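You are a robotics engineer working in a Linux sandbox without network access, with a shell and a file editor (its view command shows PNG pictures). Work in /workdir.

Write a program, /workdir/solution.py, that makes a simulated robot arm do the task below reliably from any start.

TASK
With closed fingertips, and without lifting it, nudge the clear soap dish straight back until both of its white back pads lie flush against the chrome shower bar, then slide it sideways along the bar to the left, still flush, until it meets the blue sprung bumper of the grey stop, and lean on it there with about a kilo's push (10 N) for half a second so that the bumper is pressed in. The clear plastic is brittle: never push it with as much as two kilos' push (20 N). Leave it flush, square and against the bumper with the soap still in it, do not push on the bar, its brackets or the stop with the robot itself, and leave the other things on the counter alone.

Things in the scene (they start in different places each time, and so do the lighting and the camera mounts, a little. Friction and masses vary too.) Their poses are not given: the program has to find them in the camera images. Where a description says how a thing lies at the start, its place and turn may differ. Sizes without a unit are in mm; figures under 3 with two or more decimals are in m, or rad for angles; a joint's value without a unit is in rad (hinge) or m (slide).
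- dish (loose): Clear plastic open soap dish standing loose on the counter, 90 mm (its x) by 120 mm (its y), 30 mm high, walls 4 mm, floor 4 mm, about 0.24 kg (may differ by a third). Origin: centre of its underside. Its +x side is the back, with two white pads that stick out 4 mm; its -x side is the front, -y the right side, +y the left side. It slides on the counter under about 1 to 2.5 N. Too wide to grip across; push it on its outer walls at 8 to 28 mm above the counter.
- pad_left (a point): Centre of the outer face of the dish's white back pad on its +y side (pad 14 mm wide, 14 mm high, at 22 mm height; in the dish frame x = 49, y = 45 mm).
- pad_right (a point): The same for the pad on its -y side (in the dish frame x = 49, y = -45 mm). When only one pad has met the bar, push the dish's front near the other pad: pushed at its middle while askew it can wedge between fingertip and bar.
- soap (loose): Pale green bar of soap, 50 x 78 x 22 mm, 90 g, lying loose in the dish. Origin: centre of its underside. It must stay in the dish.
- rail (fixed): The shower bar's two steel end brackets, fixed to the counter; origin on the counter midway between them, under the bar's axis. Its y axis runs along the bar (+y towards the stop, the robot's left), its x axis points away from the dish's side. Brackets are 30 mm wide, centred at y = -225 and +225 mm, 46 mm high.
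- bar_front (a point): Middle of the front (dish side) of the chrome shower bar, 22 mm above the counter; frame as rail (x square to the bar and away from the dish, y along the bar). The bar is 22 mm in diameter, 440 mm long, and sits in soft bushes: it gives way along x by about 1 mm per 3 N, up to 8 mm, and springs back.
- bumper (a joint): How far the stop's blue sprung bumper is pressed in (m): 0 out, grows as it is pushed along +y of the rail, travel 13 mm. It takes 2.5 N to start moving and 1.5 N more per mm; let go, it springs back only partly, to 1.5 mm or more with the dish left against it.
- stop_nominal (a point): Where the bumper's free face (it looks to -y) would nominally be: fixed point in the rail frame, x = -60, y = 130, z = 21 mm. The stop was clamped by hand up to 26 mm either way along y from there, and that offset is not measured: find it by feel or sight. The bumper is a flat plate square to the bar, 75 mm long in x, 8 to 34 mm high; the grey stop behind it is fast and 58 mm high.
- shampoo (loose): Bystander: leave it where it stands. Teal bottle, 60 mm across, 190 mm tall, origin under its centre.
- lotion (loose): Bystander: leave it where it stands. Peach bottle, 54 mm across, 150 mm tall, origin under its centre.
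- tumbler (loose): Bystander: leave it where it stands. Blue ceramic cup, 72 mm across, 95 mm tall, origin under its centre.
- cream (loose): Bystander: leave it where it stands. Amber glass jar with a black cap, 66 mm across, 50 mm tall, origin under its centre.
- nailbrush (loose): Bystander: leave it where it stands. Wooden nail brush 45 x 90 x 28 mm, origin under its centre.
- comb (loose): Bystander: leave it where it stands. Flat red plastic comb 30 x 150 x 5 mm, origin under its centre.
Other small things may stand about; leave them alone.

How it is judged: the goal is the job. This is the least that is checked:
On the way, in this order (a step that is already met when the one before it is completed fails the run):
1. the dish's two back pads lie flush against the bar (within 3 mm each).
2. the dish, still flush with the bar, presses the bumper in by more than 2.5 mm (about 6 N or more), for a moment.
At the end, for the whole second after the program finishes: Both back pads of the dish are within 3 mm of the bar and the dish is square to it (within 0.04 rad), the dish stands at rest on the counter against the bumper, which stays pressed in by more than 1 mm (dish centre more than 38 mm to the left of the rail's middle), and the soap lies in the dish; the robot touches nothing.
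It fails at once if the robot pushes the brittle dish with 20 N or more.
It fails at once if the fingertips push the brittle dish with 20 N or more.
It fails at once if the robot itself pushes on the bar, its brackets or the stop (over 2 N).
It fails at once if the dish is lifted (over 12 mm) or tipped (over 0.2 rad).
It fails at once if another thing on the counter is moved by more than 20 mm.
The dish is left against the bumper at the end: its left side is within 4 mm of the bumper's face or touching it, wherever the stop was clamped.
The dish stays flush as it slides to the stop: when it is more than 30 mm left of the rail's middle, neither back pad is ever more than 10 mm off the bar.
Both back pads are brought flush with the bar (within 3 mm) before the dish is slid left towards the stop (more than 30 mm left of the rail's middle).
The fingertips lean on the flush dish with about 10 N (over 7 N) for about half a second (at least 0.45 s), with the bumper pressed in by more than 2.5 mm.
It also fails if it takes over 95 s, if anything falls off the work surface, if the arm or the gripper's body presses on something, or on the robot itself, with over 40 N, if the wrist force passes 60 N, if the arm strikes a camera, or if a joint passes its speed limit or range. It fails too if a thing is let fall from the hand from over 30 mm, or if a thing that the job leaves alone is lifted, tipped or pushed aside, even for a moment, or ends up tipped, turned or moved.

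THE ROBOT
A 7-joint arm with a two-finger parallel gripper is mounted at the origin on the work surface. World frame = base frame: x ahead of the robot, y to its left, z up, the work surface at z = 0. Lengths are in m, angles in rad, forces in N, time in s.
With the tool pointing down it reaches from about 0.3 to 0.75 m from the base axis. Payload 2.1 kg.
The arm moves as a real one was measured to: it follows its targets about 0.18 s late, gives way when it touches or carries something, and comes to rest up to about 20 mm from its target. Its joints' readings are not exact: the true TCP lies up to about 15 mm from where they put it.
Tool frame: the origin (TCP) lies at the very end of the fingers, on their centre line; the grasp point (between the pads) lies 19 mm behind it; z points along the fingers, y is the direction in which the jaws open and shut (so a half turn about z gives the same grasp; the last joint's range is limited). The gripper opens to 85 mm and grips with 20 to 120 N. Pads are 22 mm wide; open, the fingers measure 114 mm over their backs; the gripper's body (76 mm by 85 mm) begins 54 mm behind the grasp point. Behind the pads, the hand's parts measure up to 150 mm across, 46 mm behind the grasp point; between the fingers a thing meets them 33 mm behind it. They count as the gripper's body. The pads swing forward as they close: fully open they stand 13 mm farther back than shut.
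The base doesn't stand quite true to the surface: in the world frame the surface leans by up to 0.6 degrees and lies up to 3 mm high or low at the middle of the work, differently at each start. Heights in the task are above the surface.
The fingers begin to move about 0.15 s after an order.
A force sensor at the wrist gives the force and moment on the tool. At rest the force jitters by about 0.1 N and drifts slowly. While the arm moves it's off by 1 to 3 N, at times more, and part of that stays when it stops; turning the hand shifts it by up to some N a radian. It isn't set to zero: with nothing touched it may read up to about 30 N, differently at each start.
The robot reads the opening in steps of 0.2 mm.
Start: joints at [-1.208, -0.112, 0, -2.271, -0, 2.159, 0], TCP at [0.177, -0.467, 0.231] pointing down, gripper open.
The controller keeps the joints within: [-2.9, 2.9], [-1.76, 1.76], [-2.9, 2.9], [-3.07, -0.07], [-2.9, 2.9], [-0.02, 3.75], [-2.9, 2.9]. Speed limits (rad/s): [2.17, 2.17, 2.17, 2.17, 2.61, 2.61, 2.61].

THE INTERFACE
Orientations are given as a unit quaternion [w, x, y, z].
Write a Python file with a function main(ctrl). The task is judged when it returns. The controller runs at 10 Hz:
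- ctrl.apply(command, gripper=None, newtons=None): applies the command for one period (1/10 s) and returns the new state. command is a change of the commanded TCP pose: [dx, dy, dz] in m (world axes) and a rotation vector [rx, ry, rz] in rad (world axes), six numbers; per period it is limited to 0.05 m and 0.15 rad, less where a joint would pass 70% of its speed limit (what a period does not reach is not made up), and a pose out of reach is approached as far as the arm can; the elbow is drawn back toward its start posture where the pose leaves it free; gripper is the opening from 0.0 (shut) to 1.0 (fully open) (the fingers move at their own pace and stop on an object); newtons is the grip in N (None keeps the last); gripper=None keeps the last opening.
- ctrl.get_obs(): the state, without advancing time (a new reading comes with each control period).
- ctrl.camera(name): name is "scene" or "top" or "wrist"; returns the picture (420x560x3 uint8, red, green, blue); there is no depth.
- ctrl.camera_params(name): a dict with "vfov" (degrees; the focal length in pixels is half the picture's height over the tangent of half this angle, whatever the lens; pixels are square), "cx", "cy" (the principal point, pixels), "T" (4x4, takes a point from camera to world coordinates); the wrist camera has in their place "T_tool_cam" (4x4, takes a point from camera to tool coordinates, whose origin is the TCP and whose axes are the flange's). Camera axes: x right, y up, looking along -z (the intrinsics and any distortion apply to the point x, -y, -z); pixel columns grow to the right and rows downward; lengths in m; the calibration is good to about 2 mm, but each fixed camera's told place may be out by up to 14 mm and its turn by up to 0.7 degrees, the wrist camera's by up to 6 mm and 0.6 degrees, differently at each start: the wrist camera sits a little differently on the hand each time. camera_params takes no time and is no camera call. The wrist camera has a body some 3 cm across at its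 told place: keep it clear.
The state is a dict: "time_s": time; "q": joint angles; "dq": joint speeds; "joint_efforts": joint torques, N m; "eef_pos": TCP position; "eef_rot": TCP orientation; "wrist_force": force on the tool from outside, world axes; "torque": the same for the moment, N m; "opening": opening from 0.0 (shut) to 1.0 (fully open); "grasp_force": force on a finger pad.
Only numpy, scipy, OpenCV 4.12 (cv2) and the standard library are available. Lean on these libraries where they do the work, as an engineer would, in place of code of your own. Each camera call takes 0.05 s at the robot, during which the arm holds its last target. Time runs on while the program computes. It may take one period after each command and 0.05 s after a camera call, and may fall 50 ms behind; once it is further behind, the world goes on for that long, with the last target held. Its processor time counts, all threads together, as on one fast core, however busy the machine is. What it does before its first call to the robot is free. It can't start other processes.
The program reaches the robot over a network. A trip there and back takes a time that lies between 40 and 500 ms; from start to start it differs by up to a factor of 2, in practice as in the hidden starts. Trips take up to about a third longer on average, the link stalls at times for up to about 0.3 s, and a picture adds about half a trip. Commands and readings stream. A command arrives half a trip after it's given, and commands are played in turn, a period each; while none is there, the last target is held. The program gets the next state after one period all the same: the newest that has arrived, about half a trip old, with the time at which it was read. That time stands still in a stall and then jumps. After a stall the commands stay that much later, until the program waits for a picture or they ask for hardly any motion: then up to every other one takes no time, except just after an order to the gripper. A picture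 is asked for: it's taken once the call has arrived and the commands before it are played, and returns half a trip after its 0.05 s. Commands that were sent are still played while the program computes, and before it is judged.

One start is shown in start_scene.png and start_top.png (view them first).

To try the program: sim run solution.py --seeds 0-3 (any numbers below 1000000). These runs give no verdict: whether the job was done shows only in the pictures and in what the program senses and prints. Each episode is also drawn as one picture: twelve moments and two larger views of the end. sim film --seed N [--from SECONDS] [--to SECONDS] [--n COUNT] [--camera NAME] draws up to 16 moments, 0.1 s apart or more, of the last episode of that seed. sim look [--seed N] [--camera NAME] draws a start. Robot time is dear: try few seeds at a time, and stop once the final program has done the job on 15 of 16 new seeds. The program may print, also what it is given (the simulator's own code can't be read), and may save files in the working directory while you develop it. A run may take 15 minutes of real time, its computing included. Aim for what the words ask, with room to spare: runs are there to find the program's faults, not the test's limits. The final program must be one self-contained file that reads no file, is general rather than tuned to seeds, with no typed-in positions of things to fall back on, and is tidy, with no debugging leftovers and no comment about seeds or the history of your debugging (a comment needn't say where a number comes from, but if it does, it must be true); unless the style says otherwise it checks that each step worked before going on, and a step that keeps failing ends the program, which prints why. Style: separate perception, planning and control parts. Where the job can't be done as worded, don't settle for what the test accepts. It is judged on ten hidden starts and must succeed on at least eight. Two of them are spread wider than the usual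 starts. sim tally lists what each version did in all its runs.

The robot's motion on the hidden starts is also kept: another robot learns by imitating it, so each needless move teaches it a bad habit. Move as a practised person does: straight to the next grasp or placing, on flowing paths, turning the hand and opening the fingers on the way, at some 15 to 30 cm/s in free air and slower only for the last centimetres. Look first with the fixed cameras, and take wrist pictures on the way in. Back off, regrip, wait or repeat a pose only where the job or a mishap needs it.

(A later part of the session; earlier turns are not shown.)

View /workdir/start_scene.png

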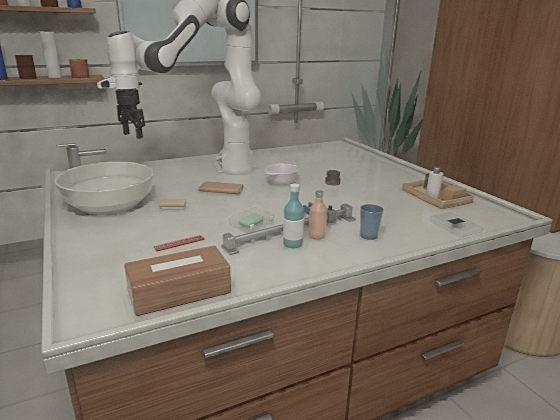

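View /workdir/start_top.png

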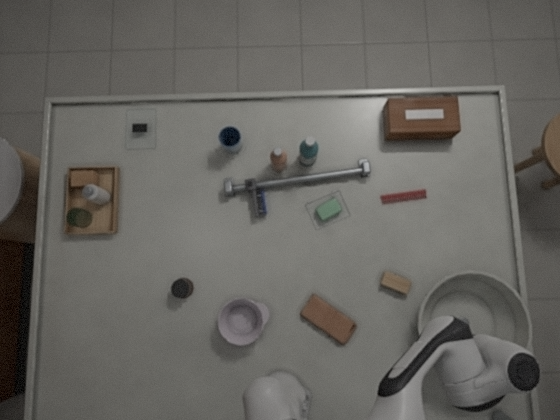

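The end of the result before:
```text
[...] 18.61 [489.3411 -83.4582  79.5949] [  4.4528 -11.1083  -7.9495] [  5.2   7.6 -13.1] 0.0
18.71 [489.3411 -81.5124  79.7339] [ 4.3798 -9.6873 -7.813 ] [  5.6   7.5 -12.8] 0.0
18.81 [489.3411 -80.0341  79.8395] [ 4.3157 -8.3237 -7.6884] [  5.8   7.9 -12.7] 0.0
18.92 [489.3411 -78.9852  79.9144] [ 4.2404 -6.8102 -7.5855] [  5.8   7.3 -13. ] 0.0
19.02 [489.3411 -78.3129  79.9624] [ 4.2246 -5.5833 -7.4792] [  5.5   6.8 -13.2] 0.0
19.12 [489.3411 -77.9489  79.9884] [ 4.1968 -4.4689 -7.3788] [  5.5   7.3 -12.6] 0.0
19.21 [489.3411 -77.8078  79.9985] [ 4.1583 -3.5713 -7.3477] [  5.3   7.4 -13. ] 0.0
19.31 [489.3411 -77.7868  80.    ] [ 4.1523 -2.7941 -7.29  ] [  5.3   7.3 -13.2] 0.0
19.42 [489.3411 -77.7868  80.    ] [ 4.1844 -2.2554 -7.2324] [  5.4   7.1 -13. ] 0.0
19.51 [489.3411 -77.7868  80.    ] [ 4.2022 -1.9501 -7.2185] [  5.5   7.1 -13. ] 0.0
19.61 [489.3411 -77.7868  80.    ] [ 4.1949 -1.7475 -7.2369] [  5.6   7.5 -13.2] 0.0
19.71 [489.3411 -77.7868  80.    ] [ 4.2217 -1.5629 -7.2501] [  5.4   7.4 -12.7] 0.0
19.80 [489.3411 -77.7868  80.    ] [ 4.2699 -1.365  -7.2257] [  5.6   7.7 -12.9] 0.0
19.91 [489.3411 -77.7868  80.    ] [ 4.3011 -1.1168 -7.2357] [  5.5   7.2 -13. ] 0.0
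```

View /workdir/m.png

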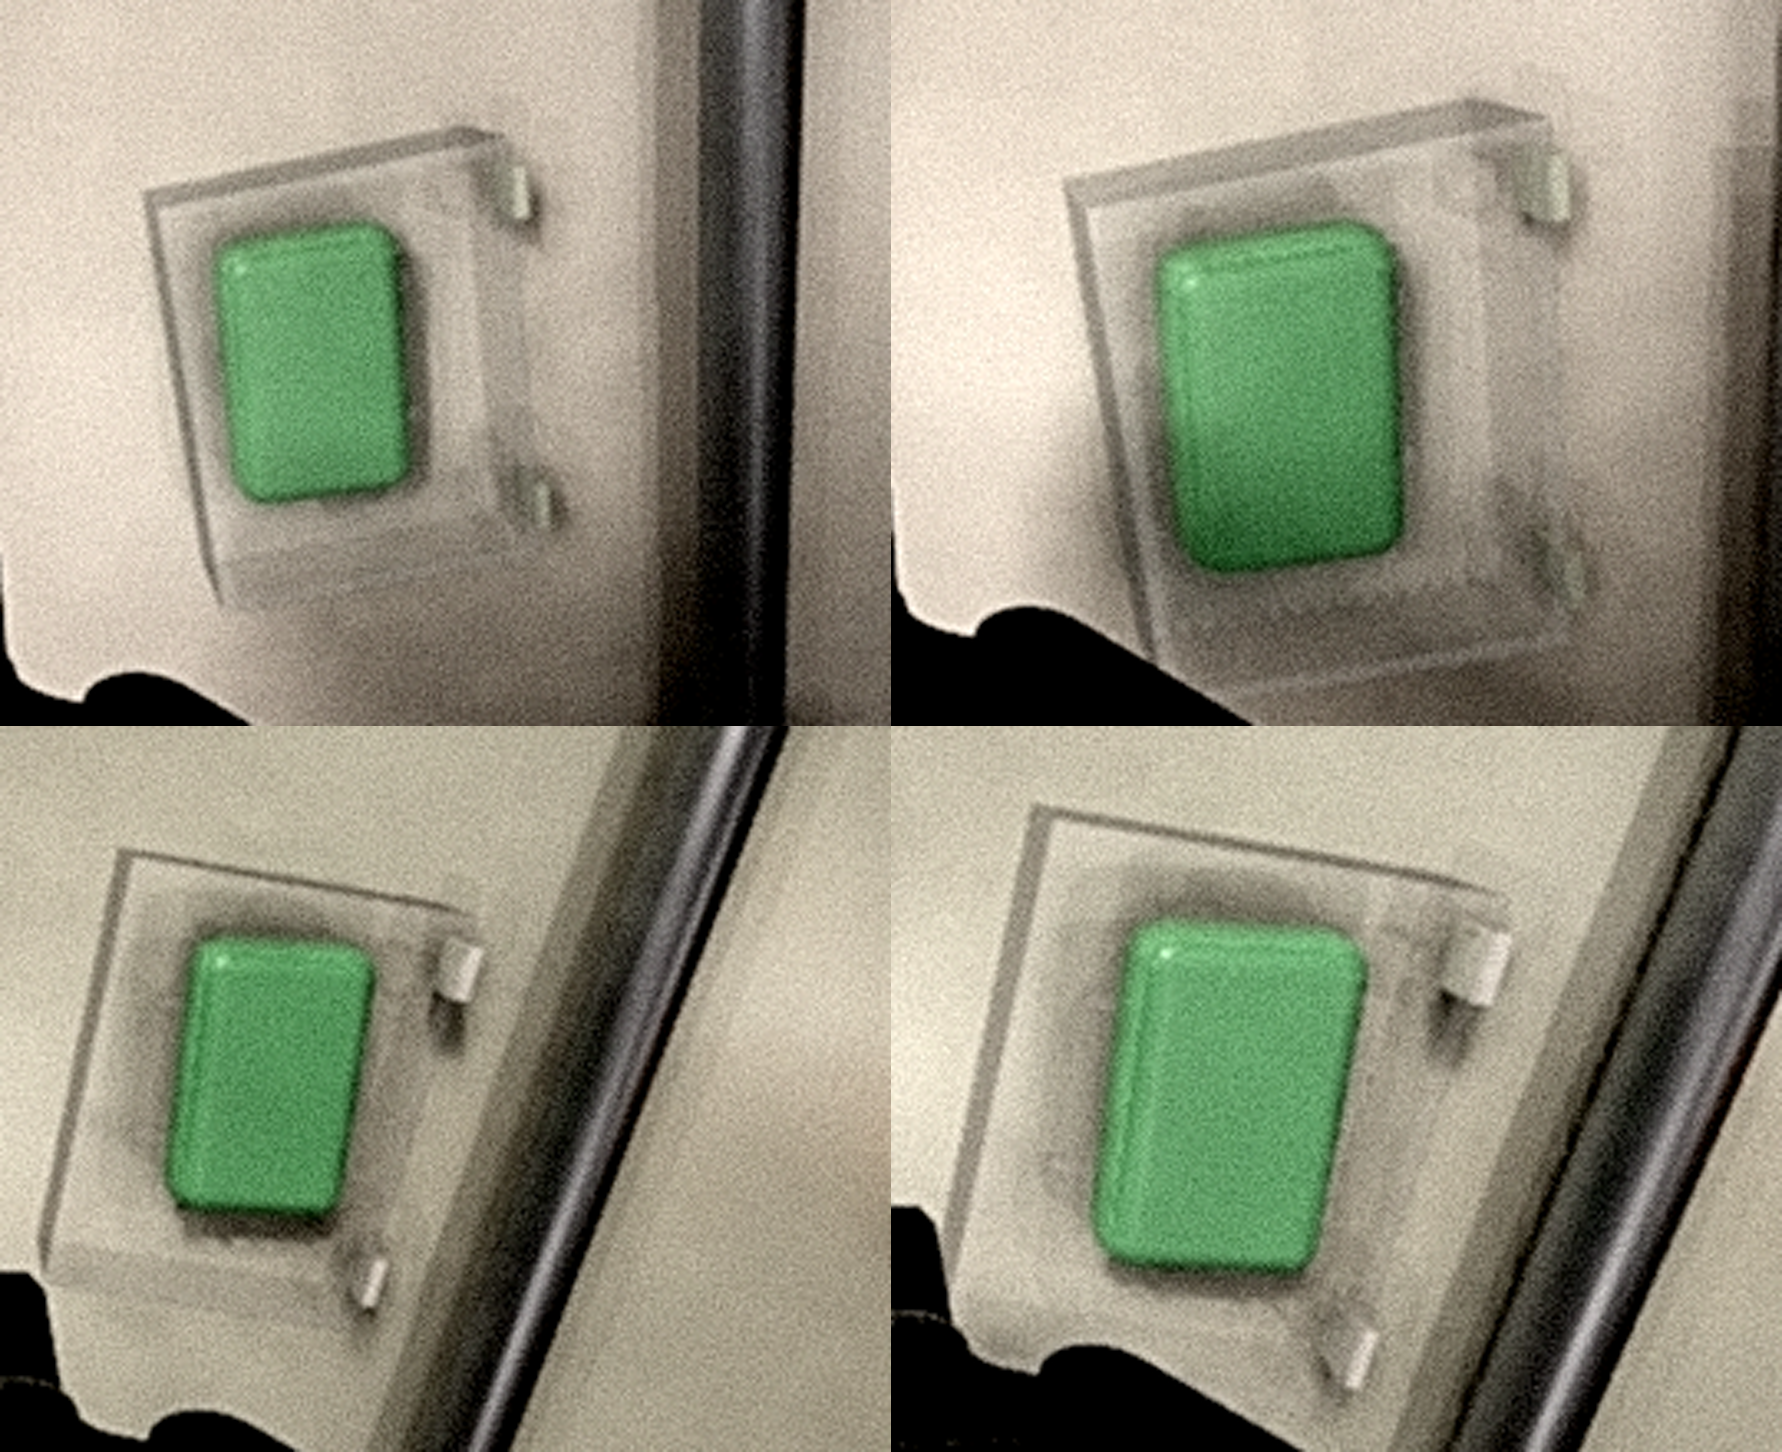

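```bash
cd /workdir; python3 -c "
import cv2,numpy as np,pickle
rows=[]
for k in range(2):
  D=pickle.load(open(f'dev/s1_{k}.pkl','rb'))
  r=[]
  for i,(x,y) in ((2,(100,260)),(2,(340,260)),(7,(205,240))):
    im=D['pics'][i][2][y:y+100,x:x+110,::-1].astype(float)
    im=(255*(im/200).clip(0,1)**0.6).astype(np.uint8)
    r.append(cv2.resize(im,None,fx=5,fy=5,interpolation=cv2.INTER_NEAREST))
  rows.append(np.hstack(r))
cv2.imwrite('m.png',np.vstack(rows))
rows=[]
for i in range(1,7):
  im=cv2.imread(f'pics/look_{i}.png')[120:290,140:400]
  rows.append(cv2.resize(im,None,fx=2.4,fy=2.4,interpolation=cv2.INTER_CUBIC))
cv2.imwrite('m0.png',np.vstack([np.hstack(rows[:3]),np.hstack(rows[3:])]))
"
```

View /workdir/m.png

View /workdir/m0.png

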